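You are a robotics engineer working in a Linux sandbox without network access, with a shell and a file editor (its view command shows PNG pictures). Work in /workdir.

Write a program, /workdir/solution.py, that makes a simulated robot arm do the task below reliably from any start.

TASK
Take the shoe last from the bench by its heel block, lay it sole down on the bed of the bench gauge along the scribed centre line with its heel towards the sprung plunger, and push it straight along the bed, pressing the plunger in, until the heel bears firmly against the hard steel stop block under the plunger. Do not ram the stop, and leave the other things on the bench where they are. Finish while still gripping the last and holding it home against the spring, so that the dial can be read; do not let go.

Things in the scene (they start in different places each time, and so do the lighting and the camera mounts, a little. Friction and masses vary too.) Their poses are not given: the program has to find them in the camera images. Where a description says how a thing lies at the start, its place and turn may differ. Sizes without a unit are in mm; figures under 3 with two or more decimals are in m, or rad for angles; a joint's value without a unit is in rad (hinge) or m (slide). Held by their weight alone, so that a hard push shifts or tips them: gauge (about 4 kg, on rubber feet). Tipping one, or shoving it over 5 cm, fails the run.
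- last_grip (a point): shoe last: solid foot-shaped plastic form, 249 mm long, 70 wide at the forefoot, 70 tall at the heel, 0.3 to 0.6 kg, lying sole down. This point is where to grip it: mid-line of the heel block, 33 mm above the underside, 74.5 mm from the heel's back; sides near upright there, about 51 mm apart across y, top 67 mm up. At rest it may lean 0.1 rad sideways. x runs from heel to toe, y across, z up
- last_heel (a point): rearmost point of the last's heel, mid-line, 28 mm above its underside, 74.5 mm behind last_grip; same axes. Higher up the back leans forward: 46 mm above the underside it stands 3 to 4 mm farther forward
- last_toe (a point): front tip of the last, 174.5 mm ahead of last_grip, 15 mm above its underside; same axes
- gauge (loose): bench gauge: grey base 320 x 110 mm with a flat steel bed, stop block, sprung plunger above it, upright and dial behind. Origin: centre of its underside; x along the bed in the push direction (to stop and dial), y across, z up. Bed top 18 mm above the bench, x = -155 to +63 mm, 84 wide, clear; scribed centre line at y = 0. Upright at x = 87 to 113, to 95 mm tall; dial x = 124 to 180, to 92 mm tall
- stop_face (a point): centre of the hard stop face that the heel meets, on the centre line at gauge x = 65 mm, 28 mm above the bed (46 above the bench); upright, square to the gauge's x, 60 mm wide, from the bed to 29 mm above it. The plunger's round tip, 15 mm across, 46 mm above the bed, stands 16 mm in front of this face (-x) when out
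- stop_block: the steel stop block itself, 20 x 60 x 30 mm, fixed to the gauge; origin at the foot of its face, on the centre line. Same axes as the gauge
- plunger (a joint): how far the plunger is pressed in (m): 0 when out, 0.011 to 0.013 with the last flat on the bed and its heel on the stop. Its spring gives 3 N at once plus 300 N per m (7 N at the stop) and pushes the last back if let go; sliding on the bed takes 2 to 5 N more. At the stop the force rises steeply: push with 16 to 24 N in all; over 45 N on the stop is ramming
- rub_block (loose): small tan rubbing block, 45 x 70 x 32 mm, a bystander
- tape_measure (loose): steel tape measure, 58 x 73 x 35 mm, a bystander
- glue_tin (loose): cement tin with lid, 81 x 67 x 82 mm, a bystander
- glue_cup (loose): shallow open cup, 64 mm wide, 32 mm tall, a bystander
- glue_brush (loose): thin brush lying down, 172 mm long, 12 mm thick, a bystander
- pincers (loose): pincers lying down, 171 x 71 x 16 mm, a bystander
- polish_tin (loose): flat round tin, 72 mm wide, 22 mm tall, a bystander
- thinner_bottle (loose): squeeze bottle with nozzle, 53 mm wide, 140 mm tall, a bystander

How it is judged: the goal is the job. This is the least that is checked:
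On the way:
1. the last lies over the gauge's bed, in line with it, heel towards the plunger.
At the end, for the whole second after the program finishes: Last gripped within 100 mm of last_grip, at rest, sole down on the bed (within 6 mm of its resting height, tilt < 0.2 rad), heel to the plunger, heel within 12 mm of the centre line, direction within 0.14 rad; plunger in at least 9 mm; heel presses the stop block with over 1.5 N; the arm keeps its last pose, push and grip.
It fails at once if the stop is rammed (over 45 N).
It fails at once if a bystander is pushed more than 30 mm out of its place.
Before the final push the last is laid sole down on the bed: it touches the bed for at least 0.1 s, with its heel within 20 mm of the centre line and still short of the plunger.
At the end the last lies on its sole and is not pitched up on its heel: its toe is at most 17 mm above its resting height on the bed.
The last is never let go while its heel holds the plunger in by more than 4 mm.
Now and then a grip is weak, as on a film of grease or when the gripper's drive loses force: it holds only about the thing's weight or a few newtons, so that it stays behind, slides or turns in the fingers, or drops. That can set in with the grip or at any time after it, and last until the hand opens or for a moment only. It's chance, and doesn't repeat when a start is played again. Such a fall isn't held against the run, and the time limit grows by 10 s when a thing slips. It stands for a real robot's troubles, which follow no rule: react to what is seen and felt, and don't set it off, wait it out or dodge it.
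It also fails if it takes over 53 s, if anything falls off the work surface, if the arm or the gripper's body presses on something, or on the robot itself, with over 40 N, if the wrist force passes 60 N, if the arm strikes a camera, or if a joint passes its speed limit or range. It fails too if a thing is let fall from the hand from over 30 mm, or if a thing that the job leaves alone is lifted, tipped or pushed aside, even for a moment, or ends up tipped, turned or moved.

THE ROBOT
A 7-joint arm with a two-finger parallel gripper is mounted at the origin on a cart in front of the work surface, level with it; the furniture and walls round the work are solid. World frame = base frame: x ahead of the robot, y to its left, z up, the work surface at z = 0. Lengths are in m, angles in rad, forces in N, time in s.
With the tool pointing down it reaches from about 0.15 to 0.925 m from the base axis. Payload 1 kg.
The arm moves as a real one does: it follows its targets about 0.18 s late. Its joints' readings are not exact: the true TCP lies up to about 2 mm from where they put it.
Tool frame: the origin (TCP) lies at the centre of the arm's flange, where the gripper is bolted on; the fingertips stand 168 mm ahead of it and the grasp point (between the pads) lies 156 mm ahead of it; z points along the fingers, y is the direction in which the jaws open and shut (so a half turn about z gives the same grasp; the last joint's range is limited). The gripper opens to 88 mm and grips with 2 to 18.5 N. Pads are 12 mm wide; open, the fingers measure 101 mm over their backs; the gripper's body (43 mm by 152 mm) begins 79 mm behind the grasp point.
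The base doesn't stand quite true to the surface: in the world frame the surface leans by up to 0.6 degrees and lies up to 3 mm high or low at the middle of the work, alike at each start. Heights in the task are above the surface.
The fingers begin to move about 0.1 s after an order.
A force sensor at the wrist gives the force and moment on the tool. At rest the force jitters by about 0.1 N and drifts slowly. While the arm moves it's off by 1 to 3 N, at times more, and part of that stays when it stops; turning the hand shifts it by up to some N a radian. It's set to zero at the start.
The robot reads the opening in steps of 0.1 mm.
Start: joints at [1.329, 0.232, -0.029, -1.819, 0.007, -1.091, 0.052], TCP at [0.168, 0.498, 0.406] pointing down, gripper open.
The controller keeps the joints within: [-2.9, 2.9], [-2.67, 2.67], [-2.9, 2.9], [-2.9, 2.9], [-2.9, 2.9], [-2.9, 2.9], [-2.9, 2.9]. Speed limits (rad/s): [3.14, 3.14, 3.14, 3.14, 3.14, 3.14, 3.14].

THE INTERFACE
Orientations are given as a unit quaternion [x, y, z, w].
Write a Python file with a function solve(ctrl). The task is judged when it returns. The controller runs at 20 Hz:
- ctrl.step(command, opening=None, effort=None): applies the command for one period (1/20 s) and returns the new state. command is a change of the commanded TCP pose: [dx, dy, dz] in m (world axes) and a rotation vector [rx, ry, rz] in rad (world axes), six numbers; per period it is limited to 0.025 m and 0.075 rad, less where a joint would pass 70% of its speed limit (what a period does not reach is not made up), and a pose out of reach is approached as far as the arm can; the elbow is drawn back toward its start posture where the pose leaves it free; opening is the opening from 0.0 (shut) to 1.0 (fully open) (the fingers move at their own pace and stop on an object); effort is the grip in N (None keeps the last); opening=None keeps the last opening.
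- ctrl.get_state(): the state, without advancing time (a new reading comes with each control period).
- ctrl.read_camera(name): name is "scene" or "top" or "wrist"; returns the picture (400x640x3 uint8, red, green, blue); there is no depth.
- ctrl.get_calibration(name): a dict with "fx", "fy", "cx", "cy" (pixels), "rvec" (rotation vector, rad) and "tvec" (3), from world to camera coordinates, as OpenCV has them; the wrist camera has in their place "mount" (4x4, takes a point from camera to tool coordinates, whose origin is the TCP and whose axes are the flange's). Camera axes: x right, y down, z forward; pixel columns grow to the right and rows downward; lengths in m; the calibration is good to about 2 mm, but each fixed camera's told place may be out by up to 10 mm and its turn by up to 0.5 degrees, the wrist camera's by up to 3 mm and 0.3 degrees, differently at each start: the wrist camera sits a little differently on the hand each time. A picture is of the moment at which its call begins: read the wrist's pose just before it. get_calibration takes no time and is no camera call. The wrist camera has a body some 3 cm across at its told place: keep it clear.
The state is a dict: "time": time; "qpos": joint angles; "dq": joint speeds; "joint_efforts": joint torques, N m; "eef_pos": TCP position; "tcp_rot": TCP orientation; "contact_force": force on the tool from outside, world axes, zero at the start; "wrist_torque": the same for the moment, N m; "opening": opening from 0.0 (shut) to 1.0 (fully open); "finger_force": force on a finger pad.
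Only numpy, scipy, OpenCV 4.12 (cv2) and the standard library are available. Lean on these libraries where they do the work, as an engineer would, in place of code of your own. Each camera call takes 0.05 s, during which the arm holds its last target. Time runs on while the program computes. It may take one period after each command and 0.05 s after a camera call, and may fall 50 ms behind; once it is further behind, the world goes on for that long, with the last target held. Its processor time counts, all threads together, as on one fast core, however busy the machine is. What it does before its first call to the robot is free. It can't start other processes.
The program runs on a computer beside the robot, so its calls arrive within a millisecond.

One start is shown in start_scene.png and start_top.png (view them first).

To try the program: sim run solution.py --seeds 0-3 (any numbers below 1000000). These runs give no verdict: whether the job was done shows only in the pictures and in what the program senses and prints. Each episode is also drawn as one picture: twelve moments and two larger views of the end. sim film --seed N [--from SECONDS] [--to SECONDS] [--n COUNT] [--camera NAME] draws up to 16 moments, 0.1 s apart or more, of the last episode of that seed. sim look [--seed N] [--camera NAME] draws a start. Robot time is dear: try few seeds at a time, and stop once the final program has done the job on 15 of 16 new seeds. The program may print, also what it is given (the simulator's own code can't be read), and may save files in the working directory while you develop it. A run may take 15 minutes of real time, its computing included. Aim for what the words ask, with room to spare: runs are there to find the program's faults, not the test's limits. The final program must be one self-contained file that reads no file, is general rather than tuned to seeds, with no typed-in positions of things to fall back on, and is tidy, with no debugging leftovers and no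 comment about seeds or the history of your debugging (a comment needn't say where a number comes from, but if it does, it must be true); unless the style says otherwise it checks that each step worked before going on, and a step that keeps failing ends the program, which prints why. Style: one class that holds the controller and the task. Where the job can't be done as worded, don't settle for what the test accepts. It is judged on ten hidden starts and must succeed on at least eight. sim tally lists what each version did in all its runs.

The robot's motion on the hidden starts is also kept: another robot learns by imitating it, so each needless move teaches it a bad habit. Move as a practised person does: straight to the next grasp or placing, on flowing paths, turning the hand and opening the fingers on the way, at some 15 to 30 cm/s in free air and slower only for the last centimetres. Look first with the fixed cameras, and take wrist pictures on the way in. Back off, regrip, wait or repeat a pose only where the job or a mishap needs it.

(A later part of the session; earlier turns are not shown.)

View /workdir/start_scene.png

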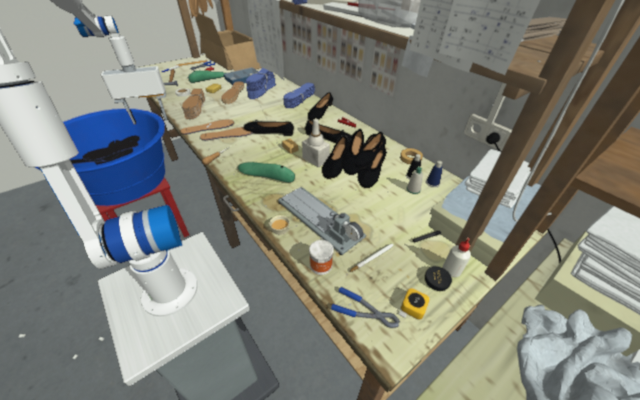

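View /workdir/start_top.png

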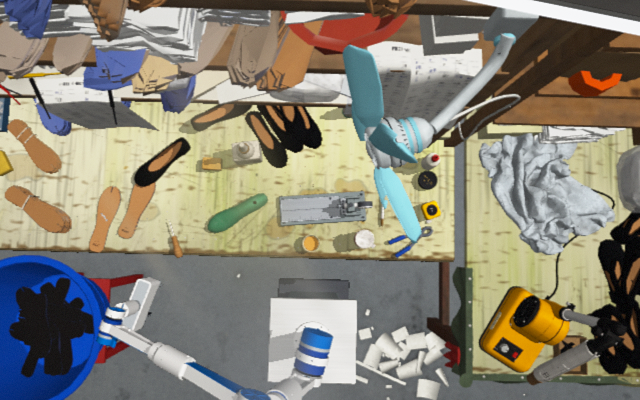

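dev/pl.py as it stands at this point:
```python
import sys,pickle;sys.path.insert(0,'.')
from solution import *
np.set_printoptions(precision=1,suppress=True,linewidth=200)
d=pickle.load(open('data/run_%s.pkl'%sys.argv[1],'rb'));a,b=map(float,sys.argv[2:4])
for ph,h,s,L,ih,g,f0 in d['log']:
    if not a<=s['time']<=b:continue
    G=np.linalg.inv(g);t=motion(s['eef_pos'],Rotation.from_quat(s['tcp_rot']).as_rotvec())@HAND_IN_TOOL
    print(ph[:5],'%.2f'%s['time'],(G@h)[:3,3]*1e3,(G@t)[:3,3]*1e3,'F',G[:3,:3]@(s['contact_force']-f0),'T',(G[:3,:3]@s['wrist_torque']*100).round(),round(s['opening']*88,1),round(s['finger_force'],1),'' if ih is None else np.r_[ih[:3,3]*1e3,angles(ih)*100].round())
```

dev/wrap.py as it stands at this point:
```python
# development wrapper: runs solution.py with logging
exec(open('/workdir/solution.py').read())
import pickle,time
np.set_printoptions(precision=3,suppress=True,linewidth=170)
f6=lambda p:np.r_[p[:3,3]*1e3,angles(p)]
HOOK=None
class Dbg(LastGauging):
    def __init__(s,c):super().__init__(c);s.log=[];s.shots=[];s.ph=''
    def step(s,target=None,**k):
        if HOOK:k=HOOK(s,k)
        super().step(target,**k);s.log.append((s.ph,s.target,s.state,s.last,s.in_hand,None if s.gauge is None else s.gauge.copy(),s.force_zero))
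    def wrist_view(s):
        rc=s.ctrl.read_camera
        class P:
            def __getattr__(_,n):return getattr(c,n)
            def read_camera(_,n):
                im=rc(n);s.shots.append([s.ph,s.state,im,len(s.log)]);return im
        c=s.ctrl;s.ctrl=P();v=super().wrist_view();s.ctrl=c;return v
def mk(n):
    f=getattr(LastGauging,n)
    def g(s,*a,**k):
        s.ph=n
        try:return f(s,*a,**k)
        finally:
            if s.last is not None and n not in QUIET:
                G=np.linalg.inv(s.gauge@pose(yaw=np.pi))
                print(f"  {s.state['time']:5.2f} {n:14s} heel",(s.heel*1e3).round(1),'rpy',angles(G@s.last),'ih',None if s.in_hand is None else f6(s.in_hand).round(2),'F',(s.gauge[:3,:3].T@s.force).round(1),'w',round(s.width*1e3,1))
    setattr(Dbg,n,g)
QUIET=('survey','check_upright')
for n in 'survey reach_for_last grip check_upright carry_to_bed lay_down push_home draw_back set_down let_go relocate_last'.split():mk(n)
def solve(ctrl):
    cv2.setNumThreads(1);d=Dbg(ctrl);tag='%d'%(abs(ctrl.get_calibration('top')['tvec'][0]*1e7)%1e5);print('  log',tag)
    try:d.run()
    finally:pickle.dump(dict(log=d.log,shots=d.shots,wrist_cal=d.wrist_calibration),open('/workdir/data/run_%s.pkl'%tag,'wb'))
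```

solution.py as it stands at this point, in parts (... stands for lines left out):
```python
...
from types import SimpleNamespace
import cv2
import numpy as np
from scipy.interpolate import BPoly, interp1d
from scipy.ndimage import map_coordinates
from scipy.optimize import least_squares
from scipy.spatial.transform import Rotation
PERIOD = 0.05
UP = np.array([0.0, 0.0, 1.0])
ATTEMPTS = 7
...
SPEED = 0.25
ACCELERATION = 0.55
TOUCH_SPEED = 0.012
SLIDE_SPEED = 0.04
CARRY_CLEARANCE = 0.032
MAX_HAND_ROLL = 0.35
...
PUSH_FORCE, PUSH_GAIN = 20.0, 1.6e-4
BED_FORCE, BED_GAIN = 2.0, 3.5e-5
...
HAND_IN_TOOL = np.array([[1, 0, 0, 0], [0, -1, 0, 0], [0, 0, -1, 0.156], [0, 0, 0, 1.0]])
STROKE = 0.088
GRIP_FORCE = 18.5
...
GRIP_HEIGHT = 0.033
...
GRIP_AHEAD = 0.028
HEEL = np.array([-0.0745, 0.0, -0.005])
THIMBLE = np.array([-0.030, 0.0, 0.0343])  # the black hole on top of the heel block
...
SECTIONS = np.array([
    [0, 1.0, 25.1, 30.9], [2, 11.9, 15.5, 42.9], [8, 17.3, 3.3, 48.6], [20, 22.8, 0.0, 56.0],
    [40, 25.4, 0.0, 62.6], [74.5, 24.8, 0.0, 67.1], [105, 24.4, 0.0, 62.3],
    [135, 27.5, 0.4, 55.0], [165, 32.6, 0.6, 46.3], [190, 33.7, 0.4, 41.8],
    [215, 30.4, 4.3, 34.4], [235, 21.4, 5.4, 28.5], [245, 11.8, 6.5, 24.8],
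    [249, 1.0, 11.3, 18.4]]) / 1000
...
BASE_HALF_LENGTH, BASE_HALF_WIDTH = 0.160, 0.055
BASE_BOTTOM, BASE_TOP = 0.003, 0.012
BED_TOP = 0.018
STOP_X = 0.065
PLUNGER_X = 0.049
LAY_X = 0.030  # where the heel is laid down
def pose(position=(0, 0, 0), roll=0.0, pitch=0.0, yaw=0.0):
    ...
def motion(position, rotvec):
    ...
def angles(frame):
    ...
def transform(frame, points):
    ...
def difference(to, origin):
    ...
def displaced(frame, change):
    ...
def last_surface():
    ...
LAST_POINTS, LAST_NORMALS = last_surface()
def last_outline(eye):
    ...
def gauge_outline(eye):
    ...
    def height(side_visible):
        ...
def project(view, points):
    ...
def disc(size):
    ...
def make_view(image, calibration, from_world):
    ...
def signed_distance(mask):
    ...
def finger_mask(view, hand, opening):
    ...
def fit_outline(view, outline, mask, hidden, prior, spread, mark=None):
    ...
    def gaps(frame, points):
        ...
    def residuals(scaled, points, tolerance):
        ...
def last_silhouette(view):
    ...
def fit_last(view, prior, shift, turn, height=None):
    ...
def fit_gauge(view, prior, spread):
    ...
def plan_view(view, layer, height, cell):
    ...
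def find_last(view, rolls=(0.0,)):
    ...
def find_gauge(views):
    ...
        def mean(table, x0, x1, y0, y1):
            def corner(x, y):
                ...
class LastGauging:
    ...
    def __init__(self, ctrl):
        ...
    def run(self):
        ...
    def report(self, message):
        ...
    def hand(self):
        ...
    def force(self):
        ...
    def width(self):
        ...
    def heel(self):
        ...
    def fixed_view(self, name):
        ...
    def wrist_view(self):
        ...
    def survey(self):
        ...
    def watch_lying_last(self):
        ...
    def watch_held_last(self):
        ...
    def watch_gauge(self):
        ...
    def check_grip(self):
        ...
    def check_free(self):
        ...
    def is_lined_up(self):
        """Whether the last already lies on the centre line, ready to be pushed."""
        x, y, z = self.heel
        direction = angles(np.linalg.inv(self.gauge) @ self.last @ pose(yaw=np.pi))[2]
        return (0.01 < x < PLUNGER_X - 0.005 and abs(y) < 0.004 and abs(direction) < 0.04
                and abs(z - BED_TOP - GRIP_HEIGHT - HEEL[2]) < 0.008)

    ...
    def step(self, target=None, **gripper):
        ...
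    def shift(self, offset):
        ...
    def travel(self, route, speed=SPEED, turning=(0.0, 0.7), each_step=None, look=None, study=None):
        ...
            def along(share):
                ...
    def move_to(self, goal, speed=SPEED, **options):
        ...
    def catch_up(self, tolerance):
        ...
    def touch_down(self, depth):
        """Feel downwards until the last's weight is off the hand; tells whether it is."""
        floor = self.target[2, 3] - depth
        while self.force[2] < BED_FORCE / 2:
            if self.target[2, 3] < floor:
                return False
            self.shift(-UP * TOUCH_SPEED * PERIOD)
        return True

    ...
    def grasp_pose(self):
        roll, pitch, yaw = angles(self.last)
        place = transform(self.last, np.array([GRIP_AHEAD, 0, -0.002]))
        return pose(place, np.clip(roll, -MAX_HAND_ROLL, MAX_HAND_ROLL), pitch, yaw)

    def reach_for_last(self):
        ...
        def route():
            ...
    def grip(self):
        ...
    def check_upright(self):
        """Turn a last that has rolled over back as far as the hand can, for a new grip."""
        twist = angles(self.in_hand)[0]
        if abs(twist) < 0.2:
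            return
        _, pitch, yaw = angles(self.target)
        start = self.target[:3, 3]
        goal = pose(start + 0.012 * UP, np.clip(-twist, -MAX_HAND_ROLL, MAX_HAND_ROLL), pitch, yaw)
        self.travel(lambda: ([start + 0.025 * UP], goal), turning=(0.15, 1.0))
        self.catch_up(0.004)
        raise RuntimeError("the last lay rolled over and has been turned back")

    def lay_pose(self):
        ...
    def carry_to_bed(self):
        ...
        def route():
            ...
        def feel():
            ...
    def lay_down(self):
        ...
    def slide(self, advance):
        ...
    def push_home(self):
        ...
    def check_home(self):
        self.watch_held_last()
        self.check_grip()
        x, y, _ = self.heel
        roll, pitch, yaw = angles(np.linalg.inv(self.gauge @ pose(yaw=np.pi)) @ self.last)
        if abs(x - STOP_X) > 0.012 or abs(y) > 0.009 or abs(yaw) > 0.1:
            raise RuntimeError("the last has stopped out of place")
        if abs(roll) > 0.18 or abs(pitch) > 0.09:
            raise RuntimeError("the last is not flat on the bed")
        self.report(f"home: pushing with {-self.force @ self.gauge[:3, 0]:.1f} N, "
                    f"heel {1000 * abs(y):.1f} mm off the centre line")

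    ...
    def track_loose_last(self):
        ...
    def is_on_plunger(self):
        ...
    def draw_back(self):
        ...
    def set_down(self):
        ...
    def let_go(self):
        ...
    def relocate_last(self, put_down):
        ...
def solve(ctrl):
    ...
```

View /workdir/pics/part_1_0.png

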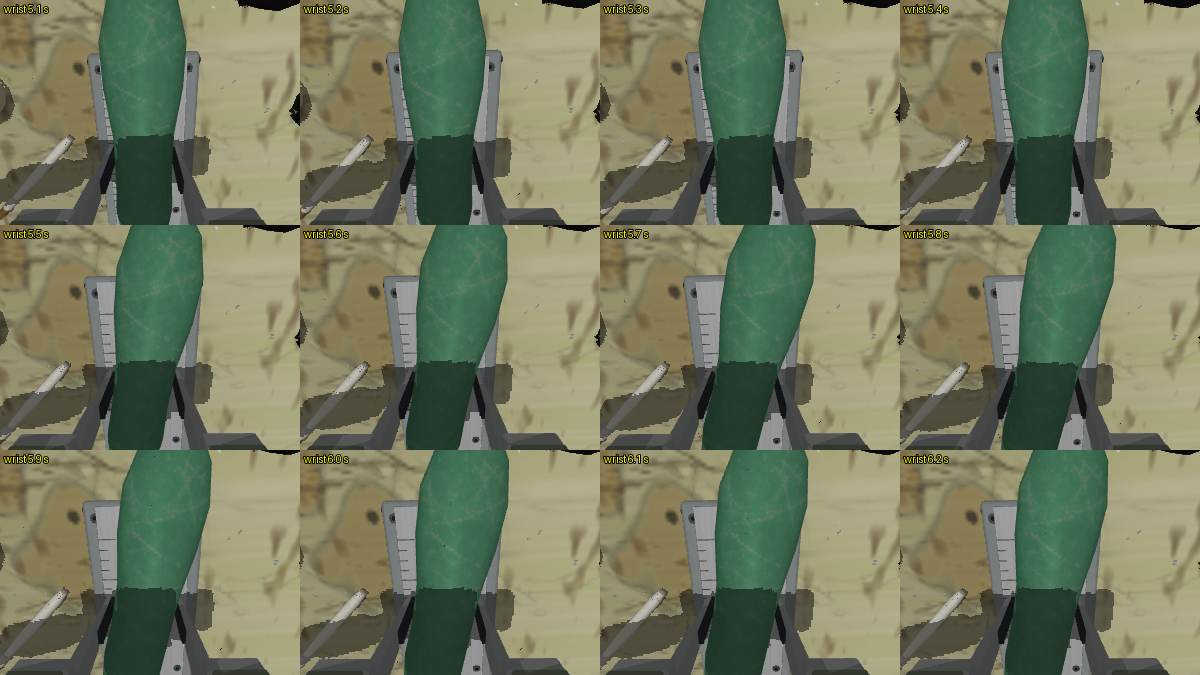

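```bash
cd /workdir; cat > dev/exp3.py <<'E'
exec(open('/workdir/dev/wrap.py').read())
QUIET=tuple('survey reach_for_last grip check_upright carry_to_bed lay_down push_home draw_back set_down let_go relocate_last'.split())
exec(open('/workdir/dev/trials.py').read())
class X(Dbg):
    def grasp_pose(s):
        r,p,y=angles(s.last);return pose(transform(s.last,np.array([s.dx,0,s.dz])),r*s.rf,p,y)
    def check_grip(s):pass
    def watch_held_last(s):s.track_loose_last()
    def touch(s,name,v,press=3):
        s.catch_up(.003);s.track_loose_last();a=s.in_hand;W=[s.width];ff=[];z0=s.target[2,3]
        while s.force[2]<(press if v<.02 else -2) and z0-s.target[2,3]<.016:
            s.shift(-UP*v*PERIOD);W.append(s.width)
        for i in range(8):s.shift(UP*np.clip(BED_GAIN*(s.force[2]-press),-4e-4,8e-4));W.append(s.width);ff.append(s.force[2])
        s.track_loose_last();print('   ',name,'v',v,'w %.1f max %.1f end %.1f'%(W[0]*1e3,max(W)*1e3,W[-1]*1e3),'d',(f6(s.in_hand)-f6(a)).round(2),'Fmax %.1f'%max(ff),'ih',f6(s.in_hand).round(2))
    def go(s):
        global LAY_X
        s.survey();first=s.last;home=None
        for s.rf,s.dx,s.dz,bench,x,v,eff,pit in TRIALS:
            print('trial',s.rf,s.dx,s.dz,x,v,eff,pit);LAY_X=x
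            s.reach_for_last()
            if home is None:s.gauge[:2,3]+=s.last[:2,3]-first[:2,3];home=s.gauge@pose([-.29,0,GRIP_HEIGHT+.005],yaw=np.pi)
            s.grip()
            if bench:
                s.move_to(pose(UP*.015)@s.target);s.move_to(pose(s.target[:3,3]-UP*.011,yaw=angles(s.target)[2]));s.touch('bench',v)
            s.lay_pose=lambda:LastGauging.lay_pose(s)@pose(pitch=pit)
            s.carry_to_bed();s.step(effort=eff);s.touch('bed',v);s.step(effort=18.5)
            st=s.target[:3,3];g=home@np.linalg.inv(pose(s.in_hand[:3,3],yaw=angles(s.in_hand)[2]))
            s.travel(lambda:([st+UP*.04,g[:3,3]+UP*.08,g[:3,3]+UP*.03],g),.3);s.catch_up(.004);s.touch_down(.01);s.track_loose_last();s.in_hand=None;s.let_go()
            s.move_to(pose(UP*.05)@s.target);s.catch_up(.01);s.watch_lying_last();s.watch_lying_last()
def solve(ctrl):
    cv2.setNumThreads(1);X(ctrl).go()
E
cat > dev/trials.py <<'E'
TRIALS=[(0,.028,-.002,0,.030,.012,18.5,0),(1,.028,-.002,1,.045,.012,18.5,0),(1,.028,-.002,0,.030,.035,18.5,0),(1,.028,-.002,0,.030,.012,10,0),(0,.028,-.002,0,.045,.012,18.5,0)]
E
sim run dev/exp3.py --seeds 0
```

```text
seed 0: ran (41.5 s, 0.1 s of it while the program computed)
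  peaks (forces smoothed over 0.04 s; joint_speed as a share of its limit): {'wrist_N': 13.32, 'joint_speed': 0.4}
  printed:
    trial 0 0.028 -0.002 0.03 0.012 18.5 0
        bed v 0.012 w 50.5 max 50.5 end 50.5 d [-0.4   0.24 -1.87 -0.   -0.04 -0.  ] Fmax 13.4 ih [-28.85  -0.63   1.82  -0.12   0.    -0.  ]
    trial 1 0.028 -0.002 0.045 0.012 18.5 0
        bench v 0.012 w 50.9 max 50.9 end 50.9 d [-0.26 -0.01  0.17  0.    0.    0.  ] Fmax 8.5 ih [-28.    -1.93   2.73   0.     0.03   0.01]
        bed v 0.012 w 50.9 max 55.9 end 53.3 d [-1.76  5.67  8.29 -0.01  0.01 -0.18] Fmax 8.8 ih [-30.32   3.81  11.43  -0.     0.04  -0.17]
    trial 1 0.028 -0.002 0.03 0.035 18.5 0
        bed v 0.035 w 50.9 max 53.4 end 52.9 d [-2.71  5.12  7.52 -0.01  0.01 -0.16] Fmax 4.6 ih [-30.78   3.42  10.13   0.     0.04  -0.16]
    trial 1 0.028 -0.002 0.03 0.012 10 0
        bed v 0.012 w 51.1 max 51.1 end 51.1 d [-0.93 -0.26 -1.21  0.   -0.04  0.  ] Fmax 11.1 ih [-28.12  -2.09   3.28   0.     0.03   0.01]
    trial 0 0.028 -0.002 0.045 0.012 18.5 0
        bed v 0.012 w 50.5 max 50.5 end 50.5 d [ 1.64 -0.05 -0.13  0.   -0.02  0.  ] Fmax 9.5 ih [-26.62  -0.98   4.57  -0.11   0.04   0.  ]
seed 0 drawn, picture: /workdir/pics/film_16_0.png
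1 run
```

```bash
cd /workdir; python3 - <<'E'
s=open('solution.py').read()
s=s.replace('''        roll, pitch, yaw = angles(self.last)
        place = transform(self.last, np.array([GRIP_AHEAD, 0, -0.002]))
        return pose(place, np.clip(roll, -MAX_HAND_ROLL, MAX_HAND_ROLL), pitch, yaw)
''','''        """The hand stays upright for a last at rest on its sole, which thus keeps its lean."""
        roll, pitch, yaw = angles(self.last)
        roll = roll - np.sign(roll) * RESTING_LEAN if abs(roll) > MAX_LEAN else 0.0
        place = transform(self.last, np.array([GRIP_AHEAD, 0, -0.002]))
        return pose(place, np.clip(roll, -MAX_HAND_ROLL, MAX_HAND_ROLL),
                    pitch if abs(pitch) > 0.07 else 0.0, yaw)
''')
s=s.replace("HEEL = np","RESTING_LEAN, MAX_LEAN = 0.11, 0.18\nHEEL = np",1)
s=s.replace("if abs(twist) < 0.2:","if abs(twist) < MAX_LEAN:").replace("abs(roll) > 0.18 or","abs(roll) > MAX_LEAN or")
s=s.replace('''        floor = self.target[2, 3] - depth
        while self.force[2] < BED_FORCE / 2:
            if self.target[2, 3] < floor:
                return False
            self.shift(-UP * TOUCH_SPEED * PERIOD)
        return True
''','''        start = self.target[2, 3]
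        while self.force[2] < -0.5:
            if self.target[2, 3] < start - depth:
                return False
            self.shift(-UP * TOUCH_SPEED * PERIOD)
        self.shift(UP * np.clip(self.hand[2, 3] - self.target[2, 3] - 0.002, 0, 0.003))
        return True
''')
s=s.replace("0.01 < x < PLUNGER_X - 0.005","0.01 < x < PLUNGER_X - 0.003")
open('solution.py','w').write(s)
s=open('dev/wrap.py').read()
s=s.replace("shots=d.shots,","shots=[(a,b,cv2.imencode('.jpg',c,[cv2.IMWRITE_JPEG_QUALITY,97,cv2.IMWRITE_JPEG_SAMPLING_FACTOR,cv2.IMWRITE_JPEG_SAMPLING_FACTOR_444])[1],e) for a,b,c,e in d.shots],")
open('dev/wrap.py','w').write(s)
E
rm data/run_*; sim run dev/wrap.py --seeds 0-3
```

```text
seed 0: ran (10.07 s, 0.12 s of it while the program computed)
  peaks (forces smoothed over 0.04 s; joint_speed as a share of its limit): {'wrist_N': 22.28, 'joint_speed': 0.4}
  printed:
      log 66744
       2.62 reach_for_last heel [-302.9  -49.8   34.4] rpy [-0.127  0.017  0.327] ih None F [ 0.4 -2.  -0.2] w 88.1
       3.02 grip           heel [-307.7  -43.6   34. ] rpy [-0.127  0.015  0.327] ih [-27.58  -0.67   2.19  -0.13   0.02   0.  ] F [-0.2 -0.2  2.4] w 50.5
       5.12 carry_to_bed   heel [18.1 -4.8 71.8] rpy [-0.128  0.047 -0.015] ih [-28.82  -0.82   3.5   -0.13   0.05   0.  ] F [ 0.4  0.4 -5.3] w 50.5
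       5.62 lay_down       heel [29.2 -1.1 49.1] rpy [-0.127  0.008 -0.008] ih [-28.99  -0.65   1.75  -0.13   0.01   0.  ] F [-0.7 -1.9  3. ] w 50.5
    8.7 s: home: pushing with 19.8 N, heel 6.1 mm off the centre line
       8.68 push_home      heel [63.4 -6.1 54.1] rpy [-0.108  0.032 -0.043] ih [-25.56   0.49   6.18  -0.13   0.05  -0.04] F [-19.8  -7.3   3.3] w 50.3
seed 1: ran (9.51 s, 0.11 s of it while the program computed)
  peaks (forces smoothed over 0.04 s; joint_speed as a share of its limit): {'wrist_N': 20.97, 'joint_speed': 0.31}
  printed:
      log 53830
       2.61 reach_for_last heel [-261.8  -73.    32.1] rpy [-0.123  0.015 -0.432] ih None F [-0.5  0.6  0.1] w 88.1
       3.01 grip           heel [-281.4  -73.5   35.6] rpy [-0.123  0.032 -0.437] ih [-27.32   2.46   4.24  -0.12   0.03  -0.  ] F [ 0.  -0.2  4.9] w 50.5
       4.96 carry_to_bed   heel [11.2 -3.9 78.8] rpy [-0.122  0.087 -0.016] ih [-26.81   2.28   6.41  -0.12   0.09  -0.01] F [ 0.3  0.1 -6. ] w 50.5
       5.46 lay_down       heel [30.1 -5.6 56.2] rpy [-0.131  0.052 -0.076] ih [-27.41   4.45   7.24  -0.13   0.05  -0.08] F [-0.5 -0.3  4. ] w 50.5
    8.2 s: home: pushing with 19.5 N, heel 6.3 mm off the centre line
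       8.16 push_home      heel [62.5 -6.3 54.9] rpy [-0.114  0.045 -0.074] ih [-27.15   4.7    7.18  -0.13   0.07  -0.08] F [-19.5  -2.6   3.7] w 50.6
seed 2: ran (10.11 s, 0.11 s of it while the program computed)
  peaks (forces smoothed over 0.04 s; joint_speed as a share of its limit): {'wrist_N': 20.46, 'joint_speed': 0.3}
  printed:
      log 17713
       2.50 reach_for_last heel [-386.2 -182.2   29.6] rpy [-0.133 -0.003 -0.532] ih None F [ 0.3 -0.1 -0.4] w 88.1
       2.90 grip           heel [-395.4 -170.    30.5] rpy [-0.133  0.001 -0.527] ih [-28.37  -0.4    2.41  -0.13   0.     0.  ] F [ 0.1 -1.4  4. ] w 50.5
       5.50 carry_to_bed   heel [28.6 -3.7 62.4] rpy [-0.132  0.088  0.003] ih [-25.06  -0.25   6.31  -0.13   0.09   0.  ] F [-0.1 -0.6 -5.5] w 50.1
       5.90 lay_down       heel [29.7  1.2 52.7] rpy [-0.135  0.039  0.007] ih [-25.41  -0.36   4.51  -0.13   0.04   0.01] F [ 0.1 -1.4  2.7] w 50.1
    8.7 s: home: pushing with 19.4 N, heel 0.2 mm off the centre line
       8.70 push_home      heel [62.8  0.2 50.6] rpy [-0.124  0.028  0.013] ih [-25.89   0.07   3.99  -0.13   0.05  -0.  ] F [-19.4  -2.6   2.7] w 49.9
seed 3: ran (18.67 s, 0.12 s of it while the program computed)
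  peaks (forces smoothed over 0.04 s; joint_speed as a share of its limit): {'wrist_N': 19.77, 'joint_speed': 0.37}
  printed:
      log 47434
       2.65 reach_for_last heel [-254.9  -77.9   34.3] rpy [-0.118  0.018  0.226] ih None F [-0.2 -0.2 -0.7] w 88.1
       3.05 grip           heel [-246.3  -78.2   33.1] rpy [-0.118  0.011  0.226] ih [-27.85   0.29   1.6   -0.12   0.01  -0.  ] F [ 0.2 -0.6  2.5] w 50.5
       3.55 carry_to_bed   heel [-247.4  -78.7   35.1] rpy [-0.114  0.02   0.23 ] ih [-23.82   0.   -13.14  -0.12   0.02   0.  ] F [-1.1 -0.2 -3.9] w 36.3
    3.5 s: the grip has given way; taking the last afresh
       4.75 set_down       heel [-216.2  -69.2   58.8] rpy [-0.054  0.131  0.184] ih [-20.76   0.71 -22.04  -0.06   0.13  -0.02] F [ 0.7 -1.8  4.2] w 35.7
       5.25 let_go         heel [-214.4  -67.5   33.6] rpy [-0.055  0.017  0.181] ih None F [-0.1  0.1  0.1] w 86.1
       5.25 relocate_last  heel [-214.1  -69.2   32.9] rpy [-0.136  0.01   0.179] ih None F [-0.1  0.1  0.1] w 86.1
       5.80 reach_for_last heel [-214.7  -69.8   33.9] rpy [-0.099  0.016  0.174] ih None F [-0.   0.1 -0.1] w 88.1
       6.20 grip           heel [-214.5  -68.7   35.2] rpy [-0.098  0.025  0.177] ih [-28.93   0.35   2.73  -0.1    0.03  -0.  ] F [0.4 0.  1.9] w 50.5
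       7.95 carry_to_bed   heel [11.2 -4.  78.5] rpy [-0.101  0.067 -0.007] ih [-27.44   0.23   5.09  -0.1    0.07  -0.  ] F [ 0.3 -0.1 -5. ] w 50.5
       8.35 lay_down       heel [ 28.  -14.6  56. ] rpy [-0.111  0.041 -0.161] ih [-27.87   5.11   5.75  -0.11   0.04  -0.17] F [ 0.5  0.4 -0.8] w 51.8
    8.3 s: the last came down out of place; taking the last afresh
       9.00 set_down       heel [ 26.3 -20.6  53.6] rpy [-0.113  0.027 -0.221] ih [-26.92   6.74   4.73  -0.11   0.03  -0.22] F [-0.1  1.   1.1] w 52.5
       9.40 let_go         heel [ 30.8 -10.9  54. ] rpy [-0.107  0.035 -0.116] ih None F [ 0.1 -0.1  0.2] w 85.7
       9.40 relocate_last  heel [ 31.3 -17.7  50.4] rpy [-0.106  0.01  -0.138] ih None F [ 0.1 -0.1  0.2] w 85.7
      10.10 reach_for_last heel [ 31.1 -16.   50.6] rpy [-0.106  0.013 -0.133] ih None F [-0.1  0.3 -0. ] w 88.1
      10.50 grip           heel [ 30.5 -16.4  51.8] rpy [-0.106  0.02  -0.137] ih [-27.75   0.37   2.76  -0.11   0.02  -0.01] F [-0.1 -0.5 -0.6] w 50.7
      11.40 carry_to_bed   heel [24.3  1.6 52.3] rpy [-0.108  0.026  0.007] ih [-21.69   0.88  -5.86  -0.11   0.03  -0.02] F [-0.1 -0.2 -3.1] w 48.9
    11.4 s: the last has slipped in the fingers; taking the last afresh
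      12.30 set_down       heel [25.3 -1.2 51.1] rpy [-0.107  0.018 -0.023] ih [-21.26   0.99  -6.34  -0.11   0.02  -0.03] F [-0.5 -0.2 -0.5] w 50.7
      12.70 let_go         heel [ 32.  -10.1  56.3] rpy [-0.112  0.045 -0.11 ] ih None F [-0.2 -0.2 -0.1] w 85.5
      12.70 relocate_last  heel [36.  -7.8 50.9] rpy [-0.113  0.015 -0.132] ih None F [-0.2 -0.2 -0.1] w 85.5
      13.45 reach_for_last heel [ 31.3 -14.2  52.1] rpy [-0.114  0.024 -0.163] ih None F [-0.1 -0.1  0.1] w 88.1
      13.85 grip           heel [ 32.  -10.8  53.7] rpy [-0.114  0.033 -0.149] ih [-27.92   0.03   3.67  -0.11   0.03   0.  ] F [-0.2  0.4 -1.5] w 50.5
      14.45 carry_to_bed   heel [29.6 -2.  64.3] rpy [-0.115  0.097 -0.028] ih [-27.95   0.14   4.89  -0.11   0.1    0.  ] F [-0.2 -0.2 -4.1] w 49.9
      14.65 lay_down       heel [30.9 -0.1 54.7] rpy [-0.116  0.039 -0.011] ih [-28.31   0.23   3.16  -0.11   0.04   0.  ] F [-0.3 -1.2  4.9] w 49.9
    17.2 s: home: pushing with 19.7 N, heel 0.6 mm off the centre line
      17.25 push_home      heel [64.1 -0.6 54.6] rpy [-0.108  0.037  0.004] ih [-24.95   0.12   3.9   -0.11   0.05   0.  ] F [-19.7  -2.9   2.7] w 49.8
seed 0 drawn, picture: /workdir/pics/film_20_0.png
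seed 1 drawn, picture: /workdir/pics/film_20_1.png
seed 2 drawn, picture: /workdir/pics/film_20_2.png
seed 3 drawn, picture: /workdir/pics/film_20_3.png
4 run
```

```bash
cd /workdir; cat > dev/exp4.py <<'E'
exec(open('/workdir/dev/exp3.py').read())
class Y(X):
    def stage(s,name,n,f):
        W=[];FF=[];Z=[]
        for i in range(n):f();W.append(s.width*1e3);FF.append(s.state['finger_force']);Z.append(s.state['wrist_torque'][2])
        s.track_loose_last();print('    %-8s w %.1f..%.1f ff %.1f..%.1f dTz %.2f Fz %.1f'%(name,min(W),max(W),min(FF[3:]),max(FF[3:]),np.abs(np.diff(Z)).max(),s.force[2]),f6(s.in_hand).round(2))
    def go(s):
        s.survey();first=s.last;s.rf,s.dx,s.dz=RF,.028,-.002
        s.reach_for_last();s.gauge[:2,3]+=s.last[:2,3]-first[:2,3];s.grip();s.carry_to_bed();s.catch_up(.003)
        hold=lambda F:lambda:s.shift(UP*np.clip(BED_GAIN*(s.force[2]-F),-4e-4,8e-4))
        for eff in EFF:
            print('effort',eff);s.step(effort=eff);s.step();s.touch('bed',.012)
            s.step(effort=18.5);s.stage('tighten',8,hold(3));s.stage('slide',7,lambda:s.slide(.0015));s.stage('back',7,lambda:s.slide(-.0015))
            s.step(effort=eff);s.step();s.step();s.stage('lift',7,lambda:s.shift(UP*.0012));s.step(effort=18.5);s.move_to(s.lay_pose())
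RF=1;EFF=[7,9,11,13,15,7,9,11,13,18.5]
def solve(ctrl):
    cv2.setNumThreads(1);Y(ctrl).go()
E
sim run dev/exp4.py --seeds 3; python3 dev/pl.py 47434 7.9 11.5 | cut -c1-140 | grep -v reach
```

```text
seed 3: ran (37.78 s, 0.07 s of it while the program computed)
  peaks (forces smoothed over 0.04 s; joint_speed as a share of its limit): {'wrist_N': 10.7, 'joint_speed': 0.32}
  printed:
    effort 7
        bed v 0.012 w 51.3 max 51.3 end 51.3 d [ 0.18  0.08 -0.43  0.   -0.01 -0.  ] Fmax 9.4 ih [-27.42  -0.97   4.08   0.     0.03   0.  ]
        tighten  w 51.5..52.5 ff 17.4..17.9 dTz 0.12 Fz -1.2 [-29.86   4.88   3.63   0.     0.01  -0.17]
        slide    w 53.3..54.2 ff 16.6..16.7 dTz 0.01 Fz -3.0 [-27.1    6.05   7.28  -0.     0.04  -0.24]
        back     w 53.4..54.2 ff 16.8..17.1 dTz 0.01 Fz -3.4 [-28.72   4.76   6.39   0.     0.02  -0.19]
        lift     w 53.8..53.8 ff 6.5..6.5 dTz 0.02 Fz -4.9 [-28.3    4.67   8.42   0.     0.06  -0.18]
    effort 9
        bed v 0.012 w 53.4 max 53.4 end 53.4 d [-0.35 -0.19 -0.9   0.   -0.03  0.01] Fmax 10.3 ih [-28.22   4.29   7.75   0.     0.03  -0.17]
        tighten  w 52.5..53.0 ff 17.5..17.8 dTz 0.05 Fz 1.2 [-30.16   3.22  11.02   0.     0.04  -0.12]
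        slide    w 52.2..52.3 ff 17.9..18.0 dTz 0.01 Fz 4.4 [-29.73   2.67  11.6    0.     0.04  -0.11]
        back     w 51.0..52.1 ff 18.0..18.5 dTz 0.19 Fz 0.2 [-30.93  -1.82  11.78   0.01   0.03   0.03]
        lift     w 51.3..51.3 ff 9.0..9.0 dTz 0.01 Fz -5.7 [-30.03  -2.12  14.4    0.01   0.07   0.03]
    effort 11
        bed v 0.012 w 51.3 max 51.3 end 51.3 d [-0.42  0.21 -0.6   0.   -0.01 -0.  ] Fmax 7.4 ih [-30.07  -2.43  14.54   0.01   0.05   0.03]
        tighten  w 51.0..51.0 ff 18.5..18.5 dTz 0.01 Fz 4.3 [-30.1   -2.54  14.56   0.01   0.05   0.03]
        slide    w 51.0..51.0 ff 18.5..18.5 dTz 0.01 Fz 2.8 [-29.98  -2.44  13.87   0.01   0.05   0.03]
        back     w 51.0..51.0 ff 18.5..18.5 dTz 0.04 Fz 3.7 [-29.65  -2.58  14.93   0.01   0.06   0.03]
        lift     w 51.3..51.3 ff 11.0..11.0 dTz 0.01 Fz -5.5 [-31.    -1.95  13.28   0.01   0.06   0.03]
    effort 13
        bed v 0.012 w 51.1 max 51.1 end 51.1 d [ 0.14 -0.49  1.4   0.    0.01  0.01] Fmax 9.7 ih [-29.82  -2.71  15.29   0.01   0.06   0.04]
        tighten  w 51.0..51.0 ff 18.5..18.5 dTz 0.01 Fz 4.9 [-29.91  -2.62  14.2    0.01   0.05   0.03]
        slide    w 51.0..51.0 ff 18.5..18.5 dTz 0.03 Fz 2.0 [-29.43  -1.83  13.79   0.01   0.05   0.03]
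        back     w 51.0..51.0 ff 18.5..18.5 dTz 0.02 Fz 2.0 [-29.58  -1.8   12.41   0.01   0.04   0.03]
        lift     w 51.1..51.1 ff 13.0..13.0 dTz 0.01 Fz -5.6 [-30.09  -1.72  13.27   0.02   0.06   0.03]
    effort 15
        bed v 0.012 w 51.1 max 51.1 end 51.1 d [ 0.44 -0.12  0.87  0.    0.    0.  ] Fmax 9.2 ih [-29.66  -2.17  13.35   0.02   0.04   0.03]
        tighten  w 51.0..51.0 ff 18.5..18.5 dTz 0.02 Fz 6.0 [-29.19  -2.78  15.82   0.02   0.07   0.04]
        slide    w 51.0..51.0 ff 18.5..18.5 dTz 0.01 Fz 1.5 [-30.27  -1.8   12.41   0.02   0.03   0.03]
        back     w 51.0..51.0 ff 18.5..18.5 dTz 0.02 Fz 2.5 [-30.05  -2.13  12.63   0.02   0.04   0.03]
        lift     w 51.1..51.1 ff 15.0..15.0 dTz 0.03 Fz -5.8 [-29.51  -2.08  14.11   0.02   0.07   0.03]
    effort 7
        bed v 0.012 w 51.3 max 51.3 end 51.3 d [ 0.27  0.03  0.19  0.    0.   -0.  ] Fmax 8.5 ih [-29.58  -2.5   14.61   0.02   0.06   0.03]
        tighten  w 51.0..51.0 ff 18.5..18.5 dTz 0.01 Fz 5.2 [-29.54  -2.59  14.57   0.02   0.06   0.03]
        slide    w 51.0..51.0 ff 18.5..18.5 dTz 0.01 Fz 3.0 [-30.73  -1.65  11.64   0.02   0.03   0.02]
        back     w 51.0..51.0 ff 18.5..18.5 dTz 0.01 Fz 3.0 [-30.21  -2.35  13.86   0.02   0.05   0.03]
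        lift     w 51.3..51.3 ff 7.0..7.0 dTz 0.01 Fz -5.5 [-31.91  -1.77  11.17   0.02   0.03   0.02]
    effort 9
        bed v 0.012 w 51.3 max 51.3 end 51.3 d [-0.5  -0.43  0.15  0.   -0.03  0.01] Fmax 8.3 ih [-30.23  -2.51  13.85   0.02   0.05   0.03]
        tighten  w 51.0..51.0 ff 18.5..18.5 dTz 0.01 Fz 5.2 [-30.02  -2.66  14.63   0.02   0.05   0.03]
        slide    w 51.0..51.0 ff 18.5..18.5 dTz 0.04 Fz 3.6 [-30.16  -2.63  14.51   0.02   0.05   0.03]
        back     w 51.0..51.0 ff 18.5..18.5 dTz 0.01 Fz 3.2 [-29.87  -2.67  14.89   0.02   0.06   0.03]
        lift     w 51.3..51.3 ff 9.0..9.0 dTz 0.02 Fz -5.5 [-30.09  -2.28  15.16   0.02   0.08   0.03]
    effort 11
        bed v 0.012 w 51.3 max 51.3 end 51.3 d [-0.11  0.07 -0.37  0.   -0.   -0.  ] Fmax 7.5 ih [-29.93  -2.71  14.87   0.03   0.06   0.03]
        tighten  w 51.0..51.0 ff 18.5..18.5 dTz 0.01 Fz 4.5 [-29.94  -2.81  14.99   0.03   0.06   0.03]
        slide    w 51.0..51.0 ff 18.5..18.5 dTz 0.02 Fz 4.6 [-30.05  -2.54  14.21   0.03   0.05   0.03]
        back     w 51.0..51.0 ff 18.5..18.5 dTz 0.03 Fz 3.7 [-29.88  -2.65  14.87   0.03   0.06   0.03]
        lift     w 51.3..51.3 ff 11.0..11.0 dTz 0.02 Fz -5.6 [-30.8   -1.86  13.2    0.03   0.06   0.02]
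    effort 13
        bed v 0.012 w 51.1 max 51.1 end 51.1 d [ 0.01 -0.   -0.49  0.   -0.01  0.  ] Fmax 9.0 ih [-30.06  -2.37  13.42   0.03   0.04   0.03]
        tighten  w 51.0..51.0 ff 18.5..18.5 dTz 0.03 Fz 5.4 [-30.71  -1.9   11.16   0.03   0.02   0.02]
        slide    w 51.0..51.0 ff 18.5..18.5 dTz 0.01 Fz 2.4 [-30.34  -2.18  12.1    0.03   0.03   0.03]
        back     w 51.0..51.0 ff 18.5..18.5 dTz 0.02 Fz 2.8 [-30.32  -1.95  11.92   0.03   0.03   0.03]
        lift     w 51.1..51.1 ff 13.0..13.0 dTz 0.02 Fz -5.2 [-29.02  -2.37  15.38   0.03   0.08   0.03]
    effort 18.5
        bed v 0.012 w 51.0 max 51.0 end 51.0 d [ 0.36 -0.06  0.28  0.    0.    0.  ] Fmax 8.0 ih [-29.83  -2.66  14.54   0.03   0.05   0.03]
        tighten  w 51.0..51.0 ff 18.5..18.5 dTz 0.01 Fz 4.4 [-29.26  -2.74  15.57   0.03   0.07   0.03]
        slide    w 51.0..51.0 ff 18.5..18.5 dTz 0.02 Fz 5.6 [-30.26  -1.9   12.19   0.03   0.03   0.02]
        back     w 51.0..51.0 ff 18.5..18.5 dTz 0.01 Fz 3.7 [-30.45  -1.96  11.26   0.03   0.02   0.03]
        lift     w 51.0..51.0 ff 18.5..18.5 dTz 0.02 Fz -5.4 [-29.66  -1.95  14.58   0.03   0.07   0.03]
seed 3 drawn, picture: /workdir/pics/film_21_3.png
1 run
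carry 7.90 [-73.2   0.1  51.8] [-79.3  -1.2  65.6] F [ 1.2 -0.3 -4.5] T [ -1. -13.   0.] 50.5 18.5 [-27.   0.   5. -10.   7.  -0.]
carry 7.95 [-73.1   0.2  51.3] [-77.5  -0.3  61.8] F [ 0.3 -0.1 -5. ] T [ -1. -10.  -0.] 50.5 18.2 [-27.   0.   5. -10.   7.  -0.]
lay_d 8.00 [-73.1   0.2  51.3] [-76.1   0.7  58.5] F [ 0.3  0.2 -5.5] T [ 5. -8.  1.] 50.5 18.2 [-27.   0.   5. -10.   7.  -0.]
lay_d 8.05 [-73.1   0.2  51.3] [-75.4   1.   56. ] F [ 0.4  0.6 -5.3] T [ 3. -6.  1.] 50.5 18.4 [-27.   0.   5. -10.   7.  -0.]
lay_d 8.10 [-73.1   0.2  51.3] [-75.    0.9  54.2] F [ 0.   0.2 -3.8] T [ 0. -2. -1.] 50.5 18.5 [-27.   0.   5. -10.   7.  -0.]
lay_d 8.15 [-73.1   0.2  50.7] [-74.7   0.8  53.3] F [ 0.1 -0.  -5. ] T [-1. -2. -1.] 50.5 18.2 [-27.   0.   5. -10.   7.  -0.]
lay_d 8.20 [-73.1   0.2  50.1] [-74.5   0.9  52.7] F [ 0.3 -0.1 -4.9] T [-2. -1.  1.] 50.5 18.2 [-27.   0.   5. -10.   7.  -0.]
lay_d 8.25 [-73.1   0.2  49.5] [-75.    1.   52.5] F [-0.6 -0.8 -3.4] T [-10.  -4.   9.] 50.3 18.3 [-27.   0.   5. -10.   7.  -0.]
lay_d 8.30 [-73.1   0.2  48.9] [-74.2   1.4  52.3] F [ 0.6 -0.5 -0.4] T [-1. -6.  5.] 50.9 17.8 [-27.   0.   5. -10.   7.  -0.]
lay_d 8.35 [-73.1   0.2  50.3] [-73.7   1.8  52.1] F [ 0.5  0.4 -0.8] T [-6. -6. -1.] 51.8 17.4 [-27.   0.   5. -10.   7.  -0.]
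set_d 8.50 [-73.1   0.2  49.7] [-73.9   1.5  51.5] F [-0.1  0.3 -1.5] T [ 3.  3. -3.] 54.5 16.3 [-27.   7.   5. -11.   3. -22.]
set_d 8.55 [-73.1   0.2  49.1] [-74.    1.3  51.3] F [-0.1  0.2 -1.5] T [-0.  3. -2.] 54.3 16.4 [-27.   7.   5. -11.   3. -22.]
set_d 8.60 [-73.1   0.2  48.5] [-73.9   1.1  51. ] F [-0.3  0.2 -1. ] T [ 0.  4. -1.] 53.8 16.5 [-27.   7.   5. -11.   3. -22.]
set_d 8.65 [-73.1   0.2  47.9] [-73.9   1.   50.5] F [-0.4  0.2 -0.7] T [ 2.  3. -1.] 53.3 16.8 [-27.   7.   5. -11.   3. -22.]
set_d 8.70 [-73.1   0.2  47.3] [-73.8   0.9  50. ] F [-0.1  0.1 -0.8] T [5. 2. 1.] 52.9 17.1 [-27.   7.   5. -11.   3. -22.]
set_d 8.75 [-73.1   0.2  46.7] [-73.7   0.8  49.3] F [-0.3  0.3 -0.9] T [-2. -1.  1.] 52.6 17.2 [-27.   7.   5. -11.   3. -22.]
set_d 8.80 [-73.1   0.2  46.1] [-73.6   0.6  48.7] F [ 0.1 -0.3 -0.9] T [ 6. -2.  0.] 52.7 17.1 [-27.   7.   5. -11.   3. -22.]
set_d 8.85 [-73.1   0.2  45.5] [-73.4   0.5  48. ] F [ 0.2 -0.3 -0.9] T [ 6.  1. -1.] 52.9 17.1 [-27.   7.   5. -11.   3. -22.]
set_d 8.90 [-73.1   0.2  44.9] [-73.4   0.6  47.4] F [ 0.3 -0.2 -0.7] T [ 9.  1. -3.] 52.9 17.1 [-27.   7.   5. -11.   3. -22.]
set_d 8.95 [-73.1   0.2  44.3] [-73.4   0.7  46.9] F [0.2 0.  0.2] T [10. -3.  0.] 52.6 17.3 [-27.   7.   5. -11.   3. -22.]
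set_d 9.00 [-73.1   0.2  44.9] [-73.4   0.8  46.5] F [-0.1  1.   1.1] T [-3. -1. -0.] 52.5 17.5 [-27.   7.   5. -11.   3. -22.]
set_d 9.10 [-73.1   0.2  44.9] [-73.4   1.1  46.1] F [0.  0.1 1.9] T [ 9. -1.  0.] 52.5 17.4 
set_d 9.15 [-73.1   0.2  44.9] [-73.4   1.1  46. ] F [-0.2  0.6  2.6] T [-6. -0.  1.] 52.5 17.6 
set_d 9.20 [-73.1   0.2  44.9] [-73.4   0.7  45.7] F [-0.  -0.   0.2] T [-1. -0.  0.] 56.4 0.0 
set_d 9.25 [-73.1   0.2  44.9] [-73.5   0.2  45.3] F [-0.  -0.2  0.3] T [ 0. -1. -0.] 63.9 0.0 
set_d 9.30 [-73.1   0.2  44.9] [-73.5   0.   45.1] F [ 0.  -0.1  0.3] T [-0.  1. -0.] 72.7 0.0 
set_d 9.35 [-73.1   0.2  44.9] [-73.5   0.   45. ] F [-0.  -0.2  0.2] T [-1. -1.  1.] 81.4 0.0 
set_d 9.40 [-73.1   0.2  44.9] [-73.6   0.1  45. ] F [ 0.1 -0.1  0.2] T [-0.  0. -0.] 85.7 0.0 
grip 10.15 [-70.7  -2.4  52.3] [-71.8  -3.1  51. ] F [0.  0.1 0. ] T [ 0. -0. -1.] 88.1 0.0 
grip 10.20 [-70.7  -2.4  52.3] [-71.5  -3.1  51.5] F [0.  0.1 0.2] T [ 1.  0. -0.] 88.1 0.0 
grip 10.25 [-70.7  -2.4  52.3] [-71.1  -3.   51.9] F [ 0.3  0.2 -0. ] T [ 0. -1. -0.] 83.9 0.0 
grip 10.30 [-70.7  -2.4  52.3] [-70.6  -3.   52.2] F [0.4 0.  0.2] T [-0. -1.  0.] 76.5 0.0 
grip 10.35 [-70.7  -2.4  52.3] [-70.6  -2.9  52.3] F [ 0.2 -0.  -0. ] T [-1. -1. -0.] 67.7 0.0 
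grip 10.40 [-70.7  -2.4  52.3] [-70.8  -2.7  52.5] F [ 0.1  0.  -0.2] T [-1. -1.  0.] 58.7 0.0 
grip 10.45 [-70.7  -2.4  52.3] [-70.9  -2.9  52.4] F [ 0.4 -0.4 -1. ] T [ 2. -5.  4.] 50.7 18.6 
grip 10.50 [-70.7  -2.4  52.3] [-70.9  -2.8  52.5] F [ 0.1 -0.4 -0.5] T [-10.   4.   2.] 50.7 18.5 
carry 10.60 [-70.7  -2.4  53.5] [-71.3  -2.8  52.2] F [-0.  -0.4 -1.6] T [-13.  -0. -12.] 50.9 18.3 [-28.   0.   3. -11.   2.  -1.]
carry 10.65 [-70.7  -2.4  54.8] [-71.   -2.6  52.4] F [-0.1 -0.5 -2.4] T [ 2.  6. -4.] 51.3 17.8 [-28.   0.   3. -11.   2.  -1.]
carry 10.70 [-70.7  -2.3  57.9] [-70.9  -2.4  52.8] F [ 0.2  0.7 -3.4] T [ 9. -3.  0.] 51.3 17.8 [-28.   0.   3. -11.   2.  -1.]
carry 10.80 [-70.9  -2.1  60.4] [-71.2  -2.9  54.8] F [-0.4 -0.1 -3.2] T [ 1. -2. -2.] 51.0 18.0 [-28.   5.   5. -11.   5. -15.]
carry 10.85 [-70.8  -1.5  62.3] [-70.3  -2.5  56.4] F [-0.   0.9 -3.7] T [ -4. -10.  -5.] 50.5 18.4 [-28.   5.   5. -11.   5. -15.]
carry 10.90 [-72.   -0.1  61.7] [-69.6  -2.4  58.2] F [ 0.2 -0.1 -4.8] T [ -9. -16.   8.] 49.7 18.4 [-28.   5.   5. -11.   5. -15.]
carry 11.00 [-72.4   1.2  62.4] [-72.1  -1.2  60.5] F [-0.6  0.2 -3.9] T [-8. 14.  5.] 49.9 18.1 [-27.   1.  -2. -11.   4.  -2.]
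carry 11.05 [-72.    1.1  60.9] [-72.3  -0.3  61.3] F [-0.7  1.2 -2.8] T [ 43.   3. -19.] 49.0 18.2 [-27.   1.  -2. -11.   4.  -2.]
carry 11.10 [-71.8   0.9  59. ] [-72.3  -0.3  61.7] F [-0.6 -0.6 -1.6] T [-24.   4.  22.] 48.7 18.2 [-27.   1.  -2. -11.   4.  -2.]
carry 11.20 [-70.4   0.7  59.4] [-72.2   0.6  61.7] F [ 0.6 -0.2 -2.1] T [  7. -12.   2.] 48.7 18.0 [-24.  -0.  -6. -11.   3.   3.]
carry 11.25 [-69.5   0.5  60.2] [-72.    0.7  61.5] F [-0.1  0.1 -2.1] T [-7. -6. -0.] 48.9 18.0 [-24.  -0.  -6. -11.   3.   3.]
carry 11.30 [-69.1   0.4  60.8] [-72.    0.8  61.2] F [-0.1 -0.6 -2.9] T [2. 5. 2.] 48.9 18.0 [-24.  -0.  -6. -11.   3.   3.]
carry 11.40 [-67.9   0.4  61.2] [-70.6   0.9  61.1] F [-0.1 -0.2 -3.1] T [-1. -3.  2.] 48.9 18.1 [-22.   1.  -6. -11.   3.  -2.]
set_d 11.50 [-67.9   0.4  60.6] [-69.2   0.7  61.3] F [-0.4  0.1 -2.8] T [ -5.   0. -11.] 49.0 18.1 [-21.   1.  -6. -11.   2.  -3.]
```

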